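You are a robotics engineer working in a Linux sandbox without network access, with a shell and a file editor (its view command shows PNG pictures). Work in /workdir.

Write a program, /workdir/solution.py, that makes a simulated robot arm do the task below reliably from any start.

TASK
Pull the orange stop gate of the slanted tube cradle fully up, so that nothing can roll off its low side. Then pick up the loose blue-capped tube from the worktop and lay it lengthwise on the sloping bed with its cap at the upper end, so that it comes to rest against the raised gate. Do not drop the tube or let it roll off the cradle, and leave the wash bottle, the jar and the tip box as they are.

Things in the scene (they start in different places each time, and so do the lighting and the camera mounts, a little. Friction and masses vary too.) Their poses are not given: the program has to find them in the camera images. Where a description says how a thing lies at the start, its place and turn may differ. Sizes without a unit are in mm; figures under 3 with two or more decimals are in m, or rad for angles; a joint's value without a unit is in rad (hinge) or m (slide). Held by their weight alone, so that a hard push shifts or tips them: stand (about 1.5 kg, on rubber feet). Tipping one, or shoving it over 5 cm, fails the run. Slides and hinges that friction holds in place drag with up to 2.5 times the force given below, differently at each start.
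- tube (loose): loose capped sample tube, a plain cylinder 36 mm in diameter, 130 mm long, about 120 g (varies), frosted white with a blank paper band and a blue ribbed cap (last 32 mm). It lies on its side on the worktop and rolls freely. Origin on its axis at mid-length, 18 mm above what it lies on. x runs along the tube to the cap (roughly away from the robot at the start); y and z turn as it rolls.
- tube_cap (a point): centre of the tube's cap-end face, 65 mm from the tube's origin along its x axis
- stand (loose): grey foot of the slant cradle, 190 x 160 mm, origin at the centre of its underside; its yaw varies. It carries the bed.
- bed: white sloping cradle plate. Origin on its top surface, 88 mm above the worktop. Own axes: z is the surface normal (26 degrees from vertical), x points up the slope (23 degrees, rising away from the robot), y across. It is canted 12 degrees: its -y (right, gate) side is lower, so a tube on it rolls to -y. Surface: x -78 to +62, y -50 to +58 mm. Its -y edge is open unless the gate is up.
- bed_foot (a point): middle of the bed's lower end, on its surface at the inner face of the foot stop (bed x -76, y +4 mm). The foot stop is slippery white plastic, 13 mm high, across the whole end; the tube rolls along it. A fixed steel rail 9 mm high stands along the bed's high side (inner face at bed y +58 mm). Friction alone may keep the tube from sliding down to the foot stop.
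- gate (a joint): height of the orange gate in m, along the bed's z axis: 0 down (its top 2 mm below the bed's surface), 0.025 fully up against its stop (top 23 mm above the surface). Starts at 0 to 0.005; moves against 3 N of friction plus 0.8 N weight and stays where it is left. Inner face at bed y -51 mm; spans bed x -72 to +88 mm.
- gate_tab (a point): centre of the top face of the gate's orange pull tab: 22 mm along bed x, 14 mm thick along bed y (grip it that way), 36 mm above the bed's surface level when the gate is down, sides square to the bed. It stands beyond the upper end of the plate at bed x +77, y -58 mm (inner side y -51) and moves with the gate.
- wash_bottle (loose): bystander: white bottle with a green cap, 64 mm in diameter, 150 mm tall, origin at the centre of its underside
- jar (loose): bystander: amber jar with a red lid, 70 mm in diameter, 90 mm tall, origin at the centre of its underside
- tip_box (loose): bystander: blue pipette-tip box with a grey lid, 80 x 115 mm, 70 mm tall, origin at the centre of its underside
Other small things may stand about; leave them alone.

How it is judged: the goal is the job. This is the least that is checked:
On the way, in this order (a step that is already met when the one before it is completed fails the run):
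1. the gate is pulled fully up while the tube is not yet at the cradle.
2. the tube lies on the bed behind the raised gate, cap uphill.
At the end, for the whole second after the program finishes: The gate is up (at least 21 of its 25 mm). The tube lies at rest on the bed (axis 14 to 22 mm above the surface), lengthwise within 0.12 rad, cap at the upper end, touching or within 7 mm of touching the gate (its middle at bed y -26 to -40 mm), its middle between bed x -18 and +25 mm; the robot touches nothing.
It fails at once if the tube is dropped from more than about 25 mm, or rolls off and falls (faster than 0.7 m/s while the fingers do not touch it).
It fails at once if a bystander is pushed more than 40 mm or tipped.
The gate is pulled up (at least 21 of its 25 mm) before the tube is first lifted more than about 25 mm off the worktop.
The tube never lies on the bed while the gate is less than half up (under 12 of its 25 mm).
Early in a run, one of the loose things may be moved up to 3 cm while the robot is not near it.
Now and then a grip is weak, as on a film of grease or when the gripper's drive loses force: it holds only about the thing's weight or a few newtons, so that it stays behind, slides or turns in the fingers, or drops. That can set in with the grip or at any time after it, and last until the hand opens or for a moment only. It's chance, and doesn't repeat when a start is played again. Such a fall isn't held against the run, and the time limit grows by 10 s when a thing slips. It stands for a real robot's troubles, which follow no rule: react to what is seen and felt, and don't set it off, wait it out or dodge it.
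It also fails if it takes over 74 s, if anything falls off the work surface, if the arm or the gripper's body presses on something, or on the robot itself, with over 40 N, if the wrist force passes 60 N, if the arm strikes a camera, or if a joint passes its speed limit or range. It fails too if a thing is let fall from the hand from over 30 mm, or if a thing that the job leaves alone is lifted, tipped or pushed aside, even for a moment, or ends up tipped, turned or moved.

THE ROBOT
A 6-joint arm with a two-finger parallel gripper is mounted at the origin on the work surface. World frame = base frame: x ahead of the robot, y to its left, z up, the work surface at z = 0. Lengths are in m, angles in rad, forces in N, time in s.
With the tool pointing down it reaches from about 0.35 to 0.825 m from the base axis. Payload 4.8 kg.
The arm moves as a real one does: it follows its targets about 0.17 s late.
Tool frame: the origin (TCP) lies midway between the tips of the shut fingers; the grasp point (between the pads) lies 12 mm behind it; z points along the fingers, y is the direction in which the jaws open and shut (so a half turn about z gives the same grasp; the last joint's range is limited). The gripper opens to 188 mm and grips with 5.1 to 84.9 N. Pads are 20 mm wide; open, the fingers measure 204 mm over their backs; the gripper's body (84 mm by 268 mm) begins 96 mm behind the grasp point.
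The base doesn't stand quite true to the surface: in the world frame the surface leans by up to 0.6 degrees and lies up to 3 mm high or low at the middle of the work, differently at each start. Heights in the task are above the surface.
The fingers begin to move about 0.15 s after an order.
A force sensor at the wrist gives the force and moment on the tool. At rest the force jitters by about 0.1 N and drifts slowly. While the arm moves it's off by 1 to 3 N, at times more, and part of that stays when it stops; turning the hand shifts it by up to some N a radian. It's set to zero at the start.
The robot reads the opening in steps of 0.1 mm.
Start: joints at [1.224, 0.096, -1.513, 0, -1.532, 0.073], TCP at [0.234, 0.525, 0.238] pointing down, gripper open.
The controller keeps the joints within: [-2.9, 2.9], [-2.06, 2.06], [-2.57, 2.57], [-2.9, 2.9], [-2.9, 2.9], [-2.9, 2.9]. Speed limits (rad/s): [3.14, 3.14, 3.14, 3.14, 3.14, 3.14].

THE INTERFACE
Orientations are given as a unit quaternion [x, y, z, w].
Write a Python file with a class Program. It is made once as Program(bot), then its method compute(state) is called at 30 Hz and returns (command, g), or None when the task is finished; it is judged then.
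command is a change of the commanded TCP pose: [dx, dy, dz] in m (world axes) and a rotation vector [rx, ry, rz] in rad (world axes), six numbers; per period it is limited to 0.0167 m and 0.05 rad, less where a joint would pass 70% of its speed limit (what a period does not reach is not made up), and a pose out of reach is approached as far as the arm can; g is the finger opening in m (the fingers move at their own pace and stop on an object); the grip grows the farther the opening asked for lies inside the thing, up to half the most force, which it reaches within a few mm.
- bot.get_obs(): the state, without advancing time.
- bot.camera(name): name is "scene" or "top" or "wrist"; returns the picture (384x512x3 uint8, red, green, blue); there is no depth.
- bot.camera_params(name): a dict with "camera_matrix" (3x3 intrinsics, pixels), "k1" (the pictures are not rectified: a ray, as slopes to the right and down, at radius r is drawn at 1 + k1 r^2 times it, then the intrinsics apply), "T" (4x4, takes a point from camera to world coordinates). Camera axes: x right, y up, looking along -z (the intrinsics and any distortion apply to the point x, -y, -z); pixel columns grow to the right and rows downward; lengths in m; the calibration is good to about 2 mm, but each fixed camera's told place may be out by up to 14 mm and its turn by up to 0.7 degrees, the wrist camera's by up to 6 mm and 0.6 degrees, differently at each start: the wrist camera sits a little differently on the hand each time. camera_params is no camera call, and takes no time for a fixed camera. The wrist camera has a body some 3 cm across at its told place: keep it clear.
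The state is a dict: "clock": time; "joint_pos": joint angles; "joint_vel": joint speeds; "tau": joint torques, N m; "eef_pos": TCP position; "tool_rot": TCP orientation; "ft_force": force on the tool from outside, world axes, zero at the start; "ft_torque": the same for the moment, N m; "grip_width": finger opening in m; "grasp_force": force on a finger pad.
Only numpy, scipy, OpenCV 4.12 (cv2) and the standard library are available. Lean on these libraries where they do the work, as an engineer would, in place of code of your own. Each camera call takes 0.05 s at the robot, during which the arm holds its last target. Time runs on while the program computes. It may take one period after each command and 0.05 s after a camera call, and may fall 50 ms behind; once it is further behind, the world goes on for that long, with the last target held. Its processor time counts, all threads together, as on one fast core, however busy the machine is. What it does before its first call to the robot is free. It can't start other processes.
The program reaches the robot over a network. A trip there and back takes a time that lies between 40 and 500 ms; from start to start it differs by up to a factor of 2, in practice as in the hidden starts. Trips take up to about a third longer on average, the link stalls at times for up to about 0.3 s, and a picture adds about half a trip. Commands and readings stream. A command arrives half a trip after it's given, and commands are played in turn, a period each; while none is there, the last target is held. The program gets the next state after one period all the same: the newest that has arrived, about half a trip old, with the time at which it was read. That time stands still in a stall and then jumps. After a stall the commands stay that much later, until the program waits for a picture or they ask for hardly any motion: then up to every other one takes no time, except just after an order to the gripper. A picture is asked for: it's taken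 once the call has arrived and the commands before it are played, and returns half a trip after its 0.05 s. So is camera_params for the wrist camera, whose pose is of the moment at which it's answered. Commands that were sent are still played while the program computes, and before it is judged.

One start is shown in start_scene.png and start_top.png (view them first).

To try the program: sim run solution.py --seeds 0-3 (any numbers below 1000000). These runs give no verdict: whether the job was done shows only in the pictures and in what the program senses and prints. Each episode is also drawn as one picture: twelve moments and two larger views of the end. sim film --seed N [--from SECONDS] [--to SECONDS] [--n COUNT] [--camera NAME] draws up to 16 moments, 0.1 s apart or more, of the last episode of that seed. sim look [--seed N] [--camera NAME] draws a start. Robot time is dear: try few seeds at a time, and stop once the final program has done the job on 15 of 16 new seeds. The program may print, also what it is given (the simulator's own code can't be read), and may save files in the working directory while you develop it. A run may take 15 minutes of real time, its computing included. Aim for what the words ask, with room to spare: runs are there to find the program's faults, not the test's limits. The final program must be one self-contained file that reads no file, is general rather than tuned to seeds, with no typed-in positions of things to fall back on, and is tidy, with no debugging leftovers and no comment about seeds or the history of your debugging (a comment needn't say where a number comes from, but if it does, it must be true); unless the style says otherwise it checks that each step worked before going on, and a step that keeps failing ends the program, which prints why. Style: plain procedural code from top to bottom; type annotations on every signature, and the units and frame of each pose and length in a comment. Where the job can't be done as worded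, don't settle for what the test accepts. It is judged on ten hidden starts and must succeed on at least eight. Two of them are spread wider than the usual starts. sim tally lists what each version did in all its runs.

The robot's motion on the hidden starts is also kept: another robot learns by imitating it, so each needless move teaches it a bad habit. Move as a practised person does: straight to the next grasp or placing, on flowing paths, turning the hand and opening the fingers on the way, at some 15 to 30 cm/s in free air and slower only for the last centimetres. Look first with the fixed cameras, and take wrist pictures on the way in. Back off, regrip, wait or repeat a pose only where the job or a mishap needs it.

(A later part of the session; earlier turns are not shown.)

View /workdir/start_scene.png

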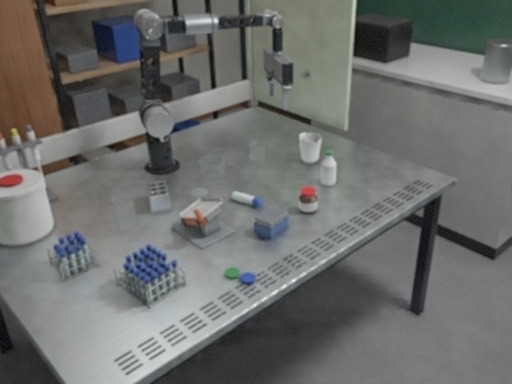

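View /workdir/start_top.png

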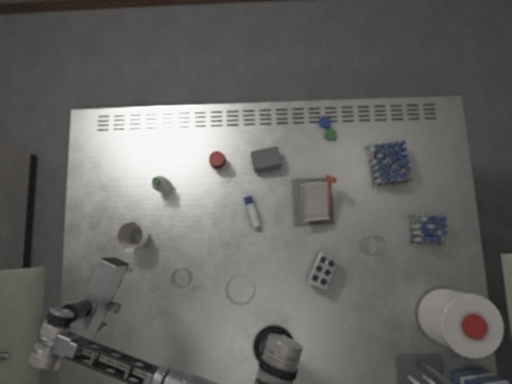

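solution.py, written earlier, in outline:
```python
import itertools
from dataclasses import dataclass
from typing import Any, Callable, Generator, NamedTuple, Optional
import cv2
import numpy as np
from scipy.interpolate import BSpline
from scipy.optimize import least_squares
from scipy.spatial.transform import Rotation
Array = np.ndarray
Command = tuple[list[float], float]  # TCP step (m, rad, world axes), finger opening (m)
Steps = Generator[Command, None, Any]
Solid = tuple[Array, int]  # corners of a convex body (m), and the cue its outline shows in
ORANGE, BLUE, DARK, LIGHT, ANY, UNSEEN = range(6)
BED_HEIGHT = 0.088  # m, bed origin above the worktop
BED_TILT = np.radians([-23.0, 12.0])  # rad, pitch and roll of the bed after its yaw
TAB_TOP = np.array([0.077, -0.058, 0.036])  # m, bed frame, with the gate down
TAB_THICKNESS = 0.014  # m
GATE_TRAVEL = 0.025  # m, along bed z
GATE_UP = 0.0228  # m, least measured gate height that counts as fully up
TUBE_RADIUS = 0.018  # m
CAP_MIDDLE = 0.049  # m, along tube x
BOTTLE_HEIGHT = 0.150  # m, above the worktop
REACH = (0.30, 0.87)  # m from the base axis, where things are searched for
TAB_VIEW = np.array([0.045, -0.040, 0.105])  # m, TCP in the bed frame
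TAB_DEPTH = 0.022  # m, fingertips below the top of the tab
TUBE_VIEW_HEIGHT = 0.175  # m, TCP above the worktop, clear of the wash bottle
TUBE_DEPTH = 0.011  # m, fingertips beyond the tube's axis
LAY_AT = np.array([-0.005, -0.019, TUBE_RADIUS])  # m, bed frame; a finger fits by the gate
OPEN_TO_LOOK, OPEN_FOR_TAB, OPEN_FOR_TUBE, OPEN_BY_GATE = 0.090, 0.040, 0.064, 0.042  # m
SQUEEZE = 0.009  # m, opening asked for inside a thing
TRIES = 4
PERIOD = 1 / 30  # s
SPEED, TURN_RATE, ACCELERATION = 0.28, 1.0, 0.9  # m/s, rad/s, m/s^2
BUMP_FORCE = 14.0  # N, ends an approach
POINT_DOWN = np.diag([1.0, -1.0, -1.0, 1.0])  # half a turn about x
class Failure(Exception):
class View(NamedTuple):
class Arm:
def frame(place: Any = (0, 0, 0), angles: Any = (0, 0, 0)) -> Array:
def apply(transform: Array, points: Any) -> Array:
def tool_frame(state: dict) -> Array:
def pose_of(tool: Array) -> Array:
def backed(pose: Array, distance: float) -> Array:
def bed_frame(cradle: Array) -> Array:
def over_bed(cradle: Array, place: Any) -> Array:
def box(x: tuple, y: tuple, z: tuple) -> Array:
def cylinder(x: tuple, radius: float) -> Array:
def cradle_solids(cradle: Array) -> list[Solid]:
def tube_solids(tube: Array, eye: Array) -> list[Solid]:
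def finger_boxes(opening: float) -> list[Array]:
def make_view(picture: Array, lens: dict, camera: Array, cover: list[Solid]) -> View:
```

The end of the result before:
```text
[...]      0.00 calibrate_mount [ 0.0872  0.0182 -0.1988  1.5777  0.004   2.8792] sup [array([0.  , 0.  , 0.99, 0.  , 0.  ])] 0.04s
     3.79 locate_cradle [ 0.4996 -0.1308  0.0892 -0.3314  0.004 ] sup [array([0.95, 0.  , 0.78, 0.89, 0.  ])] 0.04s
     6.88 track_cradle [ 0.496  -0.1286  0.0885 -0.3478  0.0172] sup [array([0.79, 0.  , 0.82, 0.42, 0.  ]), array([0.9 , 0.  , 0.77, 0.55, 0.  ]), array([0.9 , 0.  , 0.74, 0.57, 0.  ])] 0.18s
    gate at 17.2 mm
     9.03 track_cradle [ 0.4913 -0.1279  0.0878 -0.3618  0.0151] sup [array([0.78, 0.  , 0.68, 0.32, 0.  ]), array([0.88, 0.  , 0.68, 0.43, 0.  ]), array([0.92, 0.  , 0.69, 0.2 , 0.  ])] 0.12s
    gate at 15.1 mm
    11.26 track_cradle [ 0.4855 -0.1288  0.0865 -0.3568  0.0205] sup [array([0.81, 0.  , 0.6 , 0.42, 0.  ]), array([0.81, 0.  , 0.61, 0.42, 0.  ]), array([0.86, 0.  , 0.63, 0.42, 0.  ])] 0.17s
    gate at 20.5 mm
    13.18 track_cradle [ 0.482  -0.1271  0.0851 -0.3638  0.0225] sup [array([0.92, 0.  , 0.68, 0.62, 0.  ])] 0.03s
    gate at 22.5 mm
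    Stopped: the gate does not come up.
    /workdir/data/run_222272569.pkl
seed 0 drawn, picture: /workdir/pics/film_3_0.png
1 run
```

```bash
cd /workdir; cat > dev/trace.py <<'E'
import sys,pickle,glob; sys.path.insert(0,'.')
from solution import *
np.set_printoptions(precision=1,suppress=True,linewidth=170,floatmode='fixed')
f=sys.argv[1] if sys.argv[1]!='-' else sorted(glob.glob('data/run_*.pkl'))[-1]
R=pickle.load(open(f,'rb')); t0,t1=float(sys.argv[2]),float(sys.argv[3]); k=int(sys.argv[4]) if len(sys.argv)>4 else 1
c=[e[3] for e in R['ev'] if e[0] in('locate_cradle',)][-1]; B=bed_frame(c); Bi=np.linalg.inv(B)
for st,p,w in R['log'][::k]:
    if t0<=st['clock']<=t1: print(f"{st['clock']:.2f}",apply(Bi,p[:3])*1000,apply(Bi,st['eef_pos'])*1000,'F',Bi[:3,:3]@st['ft_force'],'M',Bi[:3,:3]@st['ft_torque']*10,f"w {w*1000:.0f} {st['grip_width']*1000:.1f} g {st['grasp_force']:.1f}")
E
python3 dev/trace.py - 4.4 7.0; python3 dev/trace.py - 7 9.1 2
cat > dev/show.py <<'E'
import sys,pickle,glob; sys.path.insert(0,'.')
from solution import *
def views(R):
    V={}
    for i,(n,im,lens,o) in enumerate(R['pics']):
        if n=='wrist':
            T=tool_frame(o); V[i]=make_view(im,lens,T@R['mount'],[(apply(T,p),UNSEEN) for p in (box((-100,18),(-134,134),(-190,-110)),*finger_boxes(o['grip_width']))])
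        else: V[i]=make_view(im,lens,np.array(lens['T']),[])
    return V
def draw(v,im,so,sc=2):
    big=cv2.resize(cv2.convertScaleAbs(im[...,::-1],alpha=110/np.median(im)),None,fx=sc,fy=sc,interpolation=cv2.INTER_CUBIC)
    if so:
        so=v.cover+so; mix,n,c=outline(v,so)
        for p in project(v,mix@np.vstack([s for s,_ in so])): cv2.circle(big,tuple(((p+.5)*sc-.5).round().astype(int).tolist()),1,(0,255,0),-1)
    return big
def sheet(R,sc=2):
    V=views(R); out=[]
    for i in range(2,len(R['pics'])):
        so=[]
        for n,k,a,r,_ in R['ev']:
            if k!=i or r is None: continue
            if n.endswith('cradle'): so=so+cradle_solids(r)
            if n=='find_tube': so=tube_solids(r,V[i].camera[:3,3])+so
            if n=='find_held_tube': so=tube_solids(a[0]@r,V[i].camera[:3,3])+so
        out.append(draw(V[i],R['pics'][i][1],so,sc))
    return out
if __name__=='__main__':
    f=sys.argv[1] if sys.argv[1]!='-' else sorted(glob.glob('data/run_*.pkl'))[-1]
    I=[i[300:1000,400:1100] for i in sheet(pickle.load(open(f,'rb')),3)]
    while len(I)%3: I.append(I[0]*0)
    cv2.imwrite('/tmp/z.png',cv2.vconcat([cv2.hconcat(I[k:k+3]) for k in range(0,len(I),3)]))
E
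python3 dev/show.py -
```

View /tmp/z.png

```text
4.43 [ 75.9 -57.0  62.0] [ 57.2 -36.8  96.4] F [-0.5 -0.1  1.1] M [-2.3  5.4 -0.1] w 40 48.5 g 0.0
4.46 [ 76.6 -57.7  57.4] [ 59.1 -37.5  93.9] F [ 1.0  3.1 -0.8] M [-0.0  4.8 -0.0] w 40 44.9 g 0.0
4.48 [ 76.9 -57.9  52.8] [ 61.0 -39.2  91.4] F [-0.3  1.1  0.3] M [-1.7  5.4  0.0] w 40 43.0 g 0.0
4.53 [ 77.0 -58.0  48.1] [ 64.5 -43.0  86.5] F [0.7 0.1 0.0] M [-3.0  4.8 -0.1] w 40 41.2 g 0.0
4.56 [ 77.0 -58.0  43.4] [ 67.3 -45.7  82.0] F [ 0.7  0.4 -0.7] M [-2.9  4.8  0.2] w 40 40.6 g 0.0
4.59 [ 77.0 -58.0  39.1] [ 69.8 -48.3  77.4] F [ 1.2 -0.8 -0.7] M [-3.0  4.6  0.1] w 40 40.2 g 0.0
4.63 [ 77.0 -58.0  35.4] [ 72.5 -51.3  71.6] F [ 1.5 -0.3 -0.5] M [-2.9  4.5  0.1] w 40 40.1 g 0.0
4.67 [ 77.0 -58.0  32.3] [ 74.1 -53.5  67.0] F [ 1.3 -1.7 -0.5] M [-3.0  4.6  0.2] w 40 40.0 g 0.0
4.70 [ 77.0 -58.0  29.7] [ 75.4 -55.6  62.4] F [ 1.3 -1.6  0.6] M [-2.8  4.6  0.0] w 40 40.0 g 0.0
4.72 [ 77.0 -58.0  27.3] [ 76.1 -57.1  59.1] F [ 1.2 -0.7  0.1] M [-3.0  4.6  0.0] w 40 40.0 g 0.0
4.76 [ 77.0 -58.0  25.0] [ 76.7 -59.0  54.6] F [ 1.1 -1.4  0.3] M [-3.2  4.6 -0.0] w 40 40.0 g 0.0
4.78 [ 77.0 -58.0  22.8] [ 76.9 -60.2  51.4] F [ 0.5 -1.5 -0.2] M [-3.1  5.0  0.1] w 40 40.0 g 0.0
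4.83 [ 77.0 -58.0  21.0] [ 77.4 -62.3  45.4] F [ 0.3 -1.4 -1.1] M [-3.5  5.4  0.1] w 40 40.0 g 0.0
4.86 [ 77.0 -58.0  19.6] [ 77.9 -62.6  42.8] F [ 0.9 -1.8 -0.5] M [-3.5  5.2 -0.0] w 40 40.0 g 0.0
4.89 [ 77.0 -58.0  18.6] [ 78.8 -62.6  39.5] F [ 1.3 -0.8  0.1] M [-3.1  4.6 -0.1] w 40 40.0 g 0.0
4.93 [ 77.0 -58.0  18.2] [ 79.7 -61.8  35.7] F [ 0.9  0.2 -0.4] M [-3.0  5.1  0.1] w 40 40.0 g 0.0
4.96 [ 77.0 -58.0  18.0] [ 80.2 -61.1  33.6] F [ 0.6 -0.7 -0.1] M [-3.1  5.2  0.2] w 40 40.0 g 0.0
5.00 [ 77.0 -58.0  18.0] [ 81.0 -60.0  30.5] F [ 1.1 -1.1 -0.2] M [-3.1  5.1 -0.1] w 40 40.0 g 0.0
5.03 [ 77.0 -58.0  18.0] [ 81.4 -59.7  28.7] F [ 1.1 -0.4 -0.3] M [-2.6  4.7 -0.1] w 5 40.0 g 0.0
5.06 [ 77.0 -58.0  18.0] [ 81.5 -59.3  26.5] F [ 1.2 -1.0 -0.4] M [-2.7  4.5  0.0] w 5 40.0 g 0.0
5.09 [ 77.0 -58.0  18.0] [ 81.1 -58.9  24.5] F [ 0.2 -0.6 -0.7] M [-2.7  4.8 -0.0] w 5 40.0 g 0.0
5.12 [ 77.0 -58.0  18.0] [ 80.6 -58.6  22.7] F [-0.4 -0.9 -0.4] M [-2.8  5.0 -0.2] w 5 40.0 g 0.0
5.17 [ 77.0 -58.0  18.0] [ 80.1 -58.4  21.1] F [ 0.2 -1.5 -0.4] M [-2.8  5.1  0.0] w 5 40.0 g 0.0
5.19 [ 77.0 -58.0  18.0] [ 79.9 -58.3  20.4] F [ 0.4 -1.3  0.0] M [-2.8  5.0  0.0] w 5 40.0 g 0.0
5.22 [ 77.0 -58.0  18.0] [ 79.7 -58.2  19.8] F [ 1.0 -0.8  0.0] M [-2.6  4.9 -0.0] w 5 40.0 g 0.0
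5.27 [ 77.0 -58.0  18.0] [ 79.5 -58.3  19.3] F [ 0.9 -1.0  0.1] M [-2.8  5.0 -0.0] w 5 39.6 g 0.0
5.29 [ 77.0 -58.0  18.0] [ 79.4 -58.3  19.0] F [ 0.8 -0.8  0.1] M [-2.7  4.9  0.1] w 5 37.2 g 0.0
5.32 [ 77.0 -58.0  18.0] [ 79.3 -58.3  18.8] F [ 0.6 -0.6 -0.2] M [-2.9  5.0  0.2] w 5 33.3 g 0.0
5.35 [ 77.0 -58.0  18.0] [ 79.1 -58.4  18.6] F [ 0.7 -0.4  0.3] M [-2.8  4.9 -0.1] w 5 26.8 g 0.0
5.39 [ 77.0 -58.0  18.0] [ 79.0 -58.4  18.5] F [ 0.4 -0.4  0.1] M [-2.8  5.0 -0.0] w 5 17.6 g 0.0
5.42 [ 77.0 -58.0  18.1] [ 78.9 -58.3  18.4] F [ 0.3 -0.9  1.3] M [-1.2  5.6 -0.0] w 5 13.7 g 42.4
5.46 [ 77.0 -58.0  18.5] [ 78.9 -58.3  18.4] F [ 0.6 -0.8  1.8] M [-2.2  4.9 -0.1] w 5 13.7 g 42.4
5.50 [ 77.0 -58.0  19.2] [ 78.9 -58.3  18.4] F [ 0.6 -0.7  1.6] M [-2.3  4.8 -0.1] w 5 13.7 g 42.4
5.53 [ 77.0 -58.0  20.3] [ 78.9 -58.3  18.4] F [ 0.9 -0.6  2.1] M [-1.8  4.6  0.0] w 5 13.7 g 42.4
5.56 [ 77.0 -58.0  21.7] [ 78.9 -58.3  18.4] F [ 1.0 -0.5  2.0] M [-2.1  4.3 -0.0] w 5 13.7 g 42.4
5.60 [ 77.0 -58.0  23.2] [ 78.9 -58.3  18.4] F [ 1.1 -0.6  2.3] M [-1.7  4.1  0.0] w 5 13.7 g 42.4
5.62 [ 77.0 -58.0  24.6] [ 78.9 -58.3  18.4] F [ 1.1 -0.4  2.3] M [-1.9  4.1 -0.0] w 5 13.7 g 42.4
5.66 [ 77.0 -58.0  25.9] [ 78.9 -58.3  18.4] F [ 1.3 -0.4  2.4] M [-1.7  3.9  0.0] w 5 13.7 g 42.4
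5.70 [ 77.0 -58.0  27.0] [ 78.9 -58.3  18.4] F [ 1.1 -0.4  2.5] M [-1.8  3.8  0.1] w 5 13.7 g 42.4
5.73 [ 77.0 -58.0  27.9] [ 78.9 -58.3  18.4] F [ 1.3 -0.5  2.6] M [-1.8  3.8  0.0] w 5 13.7 g 42.4
5.75 [ 77.0 -58.0  28.7] [ 78.9 -58.3  18.4] F [ 1.2 -0.5  2.4] M [-1.7  3.8 -0.1] w 5 13.7 g 42.4
5.79 [ 77.0 -58.0  29.5] [ 78.9 -58.2  18.5] F [ 3.5 -1.8 -2.0] M [-4.3 -1.2  0.0] w 5 13.7 g 42.4
5.83 [ 77.0 -58.0  30.4] [ 78.6 -58.2  18.7] F [ 3.5 -2.8 -6.3] M [-7.7 -0.8 -0.1] w 5 13.7 g 42.4
5.86 [ 77.0 -58.0  31.2] [ 77.5 -58.2  19.5] F [ 2.3 -2.8 -6.5] M [-8.3 -0.6 -1.4] w 5 13.7 g 42.5
5.89 [ 77.0 -58.0  32.0] [ 76.7 -58.2  20.6] F [ 1.0 -2.4 -5.7] M [-7.3  1.3 -1.3] w 5 13.7 g 42.5
5.92 [ 77.0 -58.0  32.9] [ 76.6 -58.2  21.7] F [ 2.1 -2.0 -5.7] M [-7.9  0.7 -1.2] w 5 13.7 g 42.5
5.97 [ 77.0 -58.0  33.7] [ 76.6 -58.1  23.3] F [ 2.4 -2.0 -5.4] M [-7.9  0.3 -1.3] w 5 13.7 g 42.5
5.99 [ 77.0 -58.0  34.5] [ 76.6 -58.2  24.2] F [ 2.2 -1.3 -5.8] M [-7.2 -0.5 -1.2] w 5 13.7 g 42.5
6.02 [ 77.0 -58.0  35.4] [ 76.6 -58.2  25.0] F [ 1.9 -1.5 -5.7] M [-7.5 -0.7 -1.2] w 5 13.7 g 42.5
6.07 [ 77.0 -58.0  36.2] [ 76.5 -58.1  26.7] F [ 2.2 -1.3 -5.7] M [-7.6 -1.3 -1.1] w 5 13.7 g 42.5
6.10 [ 77.0 -58.0  37.0] [ 76.5 -58.2  27.7] F [ 2.5 -1.3 -5.9] M [-7.6 -1.7 -1.2] w 5 13.7 g 42.5
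6.12 [ 77.0 -58.0  37.9] [ 76.5 -58.2  28.5] F [ 2.5 -1.4 -5.9] M [-7.2 -1.9 -1.2] w 5 13.7 g 42.5
6.16 [ 77.0 -58.0  38.7] [ 76.3 -58.2  29.4] F [ 2.3 -1.4 -5.6] M [-6.7 -1.7 -1.4] w 5 13.7 g 42.5
6.17 [ 77.0 -58.0  39.5] [ 76.2 -58.2  29.9] F [ 2.5 -1.3 -5.3] M [-6.8 -1.7 -1.5] w 5 13.7 g 42.5
6.22 [ 77.0 -58.0  40.1] [ 75.8 -58.3  31.2] F [ 2.2 -1.7 -5.7] M [-6.3 -1.5 -1.4] w 5 13.7 g 42.5
6.26 [ 77.0 -58.0  40.6] [ 75.7 -58.3  32.1] F [ 2.1 -1.5 -5.7] M [-5.8 -1.7 -1.6] w 5 13.7 g 42.5
6.29 [ 77.0 -58.0  40.9] [ 75.6 -58.3  32.9] F [ 2.4 -1.5 -5.5] M [-6.1 -2.0 -1.6] w 5 13.7 g 42.5
6.33 [ 77.0 -58.0  41.0] [ 75.5 -58.3  33.7] F [ 1.9 -1.3 -5.4] M [-6.3 -1.0 -1.9] w 5 13.7 g 42.5
6.34 [ 77.0 -58.0  41.0] [ 75.5 -58.3  34.2] F [ 1.8 -1.1 -5.9] M [-5.9 -0.9 -1.8] w 5 13.7 g 42.5
6.39 [ 77.0 -58.0  41.0] [ 75.5 -58.3  35.6] F [ 1.2 -1.0 -5.8] M [-5.6  0.8 -2.0] w 5 13.7 g 42.5
6.42 [ 77.0 -58.0  41.0] [ 75.5 -58.3  36.5] F [ 0.1 -1.1 -5.8] M [-5.4  2.1 -2.0] w 5 13.7 g 42.5
6.46 [ 77.0 -58.0  41.0] [ 75.5 -58.3  37.3] F [-0.0 -0.9 -5.7] M [-5.4  3.2 -2.1] w 5 13.7 g 42.5
6.49 [ 77.0 -58.0  41.0] [ 75.5 -58.3  38.0] F [-0.8 -0.9 -5.7] M [-5.2  4.2 -2.0] w 40 13.7 g 42.5
6.53 [ 77.0 -58.0  41.0] [ 75.5 -58.3  38.6] F [-1.2 -1.1 -5.3] M [-5.2  5.6 -2.1] w 40 13.7 g 42.5
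6.57 [ 77.0 -58.0  41.0] [ 75.6 -58.3  38.9] F [-1.7 -1.1 -5.5] M [-5.1  6.4 -2.2] w 40 13.7 g 42.5
6.60 [ 77.0 -58.0  41.0] [ 75.6 -58.3  39.2] F [-1.9 -0.9 -5.5] M [-5.2  7.4 -2.1] w 40 13.7 g 42.5
6.62 [ 77.0 -58.0  41.0] [ 75.5 -58.3  39.3] F [-2.3 -0.7 -5.4] M [-5.1  7.9 -2.2] w 40 13.7 g 42.5
6.66 [ 77.0 -58.0  41.0] [ 75.6 -58.2  39.4] F [-2.5 -0.5 -5.6] M [-4.9  8.9 -2.2] w 40 13.7 g 42.5
6.70 [ 77.0 -58.0  41.0] [ 75.7 -58.2  39.5] F [-2.5 -0.5 -5.7] M [-4.7  9.5 -2.0] w 40 13.7 g 42.5
6.72 [ 77.0 -58.0  41.0] [ 75.7 -58.2  39.6] F [-2.7 -0.8 -5.6] M [-4.8  9.7 -1.8] w 40 13.7 g 42.5
6.77 [ 77.0 -58.0  41.0] [ 77.2 -58.3  40.5] F [-0.3 -0.9 -0.5] M [-3.1  5.7  0.1] w 40 17.7 g 0.0
6.79 [ 77.0 -58.0  41.0] [ 78.6 -58.3  41.5] F [ 1.4 -1.2  0.9] M [-3.1  4.1 -0.1] w 40 21.9 g 0.0
6.83 [ 77.0 -58.0  41.0] [ 79.6 -58.3  42.3] F [ 1.7 -0.5  0.8] M [-2.8  4.1  0.1] w 40 28.7 g 0.0
6.86 [ 77.0 -58.0  41.0] [ 79.7 -58.3  42.4] F [ 0.7 -0.5  0.3] M [-2.7  4.8 -0.0] w 40 34.4 g 0.0
6.88 [ 77.0 -58.0  41.0] [ 79.7 -58.4  42.4] F [ 0.5 -0.4  0.1] M [-2.9  5.0  0.1] w 40 36.7 g 0.0
6.92 [ 79.6 -58.6  42.4] [ 79.6 -58.4  42.4] F [ 0.0 -0.4  0.0] M [-2.8  5.3 -0.1] w 40 38.4 g 0.0
7.24 [ 79.4 -58.6  42.1] [ 79.6 -58.6  42.4] F [ 0.3 -0.2 -0.2] M [-2.7  5.1  0.0] w 40 40.0 g 0.0
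7.30 [ 78.0 -58.4  40.4] [ 79.8 -58.7  42.4] F [ 0.4 -0.4 -0.2] M [-2.7  5.1 -0.0] w 40 40.0 g 0.0
7.37 [ 75.6 -58.2  37.3] [ 80.0 -58.8  42.5] F [ 0.5 -0.4 -0.1] M [-2.8  4.9  0.0] w 40 40.0 g 0.0
7.43 [ 73.3 -58.0  34.4] [ 80.3 -58.8  42.5] F [ 0.3 -0.3 -0.0] M [-2.7  5.1  0.0] w 40 40.0 g 0.0
7.50 [ 72.2 -57.9  32.9] [ 81.2 -59.2  42.4] F [ 0.6 -0.1  0.3] M [-2.5  5.0  0.0] w 40 40.0 g 0.0
7.56 [ 72.0 -57.9  32.6] [ 81.2 -60.1  41.5] F [2.0 0.0 0.9] M [-2.7  3.7  0.1] w 40 40.0 g 0.0
7.64 [ 72.0 -57.9  32.6] [ 76.7 -60.7  37.3] F [ 0.1 -1.0 -0.3] M [-3.0  5.4 -0.2] w 5 40.0 g 0.0
7.70 [ 72.0 -57.9  32.6] [ 74.2 -60.3  34.8] F [ 0.0 -0.1 -0.7] M [-2.7  5.3 -0.1] w 5 40.0 g 0.0
7.78 [ 72.0 -57.9  32.6] [ 72.2 -59.9  32.7] F [ 0.4 -0.1 -0.3] M [-2.6  5.1  0.1] w 5 40.0 g 0.0
7.83 [ 72.0 -57.9  32.6] [ 71.5 -59.6  31.8] F [ 0.7 -0.2 -0.0] M [-2.7  5.1 -0.0] w 5 40.0 g 0.0
7.90 [ 72.0 -57.9  32.6] [ 71.0 -59.2  31.4] F [ 0.5 -0.1  0.1] M [-2.7  5.1 -0.1] w 5 31.8 g 0.0
7.97 [ 72.0 -57.9  32.6] [ 71.0 -58.9  31.3] F [ 0.7 -0.6  0.1] M [-2.7  4.9  0.0] w 5 15.7 g 0.0
8.03 [ 71.9 -57.9  33.0] [ 71.0 -58.4  31.4] F [ 0.9 -1.5  0.9] M [-3.2  4.3 -0.2] w 5 13.8 g 42.4
8.11 [ 71.9 -57.9  34.0] [ 70.9 -58.5  31.4] F [ 1.0 -0.7  1.2] M [-1.6  4.5  1.0] w 5 13.8 g 42.4
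8.17 [ 71.9 -57.9  35.6] [ 70.9 -58.5  31.4] F [ 1.0 -0.8  1.2] M [-2.1  4.3  1.4] w 5 13.8 g 42.4
8.23 [ 71.9 -57.9  37.2] [ 70.9 -58.5  31.4] F [ 1.5 -1.0  0.2] M [-2.5  3.4  1.6] w 5 13.8 g 42.4
8.31 [ 71.9 -57.9  38.9] [ 70.9 -58.5  31.5] F [ 2.3 -1.9 -3.7] M [-4.5  1.8  2.0] w 5 13.8 g 42.4
8.37 [ 71.9 -57.9  40.6] [ 70.5 -58.5  31.7] F [ 0.8 -2.4 -5.5] M [-5.1  4.5  1.2] w 5 13.8 g 42.3
8.44 [ 71.9 -57.8  41.8] [ 69.8 -58.6  32.8] F [ 0.1 -2.6 -5.6] M [-5.9  3.9 -0.1] w 5 13.8 g 42.3
8.50 [ 71.9 -57.8  42.3] [ 69.0 -58.6  33.9] F [-0.4 -1.7 -7.8] M [-7.3  4.5 -0.1] w 5 13.8 g 42.3
8.57 [ 71.9 -57.8  42.4] [ 67.7 -58.3  34.9] F [ -2.0  -1.6 -10.6] M [-8.7  6.6 -0.0] w 5 13.8 g 42.5
8.62 [ 71.9 -57.8  42.4] [ 67.1 -57.9  35.9] F [ -3.0  -2.9 -11.2] M [-11.0   7.9  -0.0] w 5 13.8 g 42.5
8.71 [ 71.9 -57.8  42.4] [ 66.7 -57.1  37.0] F [ -3.4  -2.8 -10.2] M [-13.3  10.2   2.0] w 40 13.8 g 42.6
8.78 [ 71.9 -57.8  42.4] [ 66.5 -56.9  37.5] F [ -3.3  -2.3 -11.8] M [-13.1  10.0   2.4] w 40 13.8 g 42.6
8.82 [ 71.9 -57.8  42.4] [ 66.3 -57.0  37.7] F [ -4.8  -2.2 -12.2] M [-12.5  11.0   2.7] w 40 13.8 g 42.7
8.90 [ 71.9 -57.8  42.4] [ 66.2 -57.4  38.0] F [ -4.9  -2.4 -12.1] M [-13.1  12.1   3.4] w 40 13.8 g 42.7
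8.97 [ 71.9 -57.8  42.4] [ 69.8 -57.8  40.7] F [ 0.2 -1.4  2.2] M [-2.6  5.6 -0.0] w 40 22.0 g 0.0
9.03 [ 71.9 -57.8  42.4] [ 72.4 -58.2  42.7] F [ 1.3 -1.4  1.4] M [-3.4  4.6 -0.0] w 40 34.4 g 0.0
```

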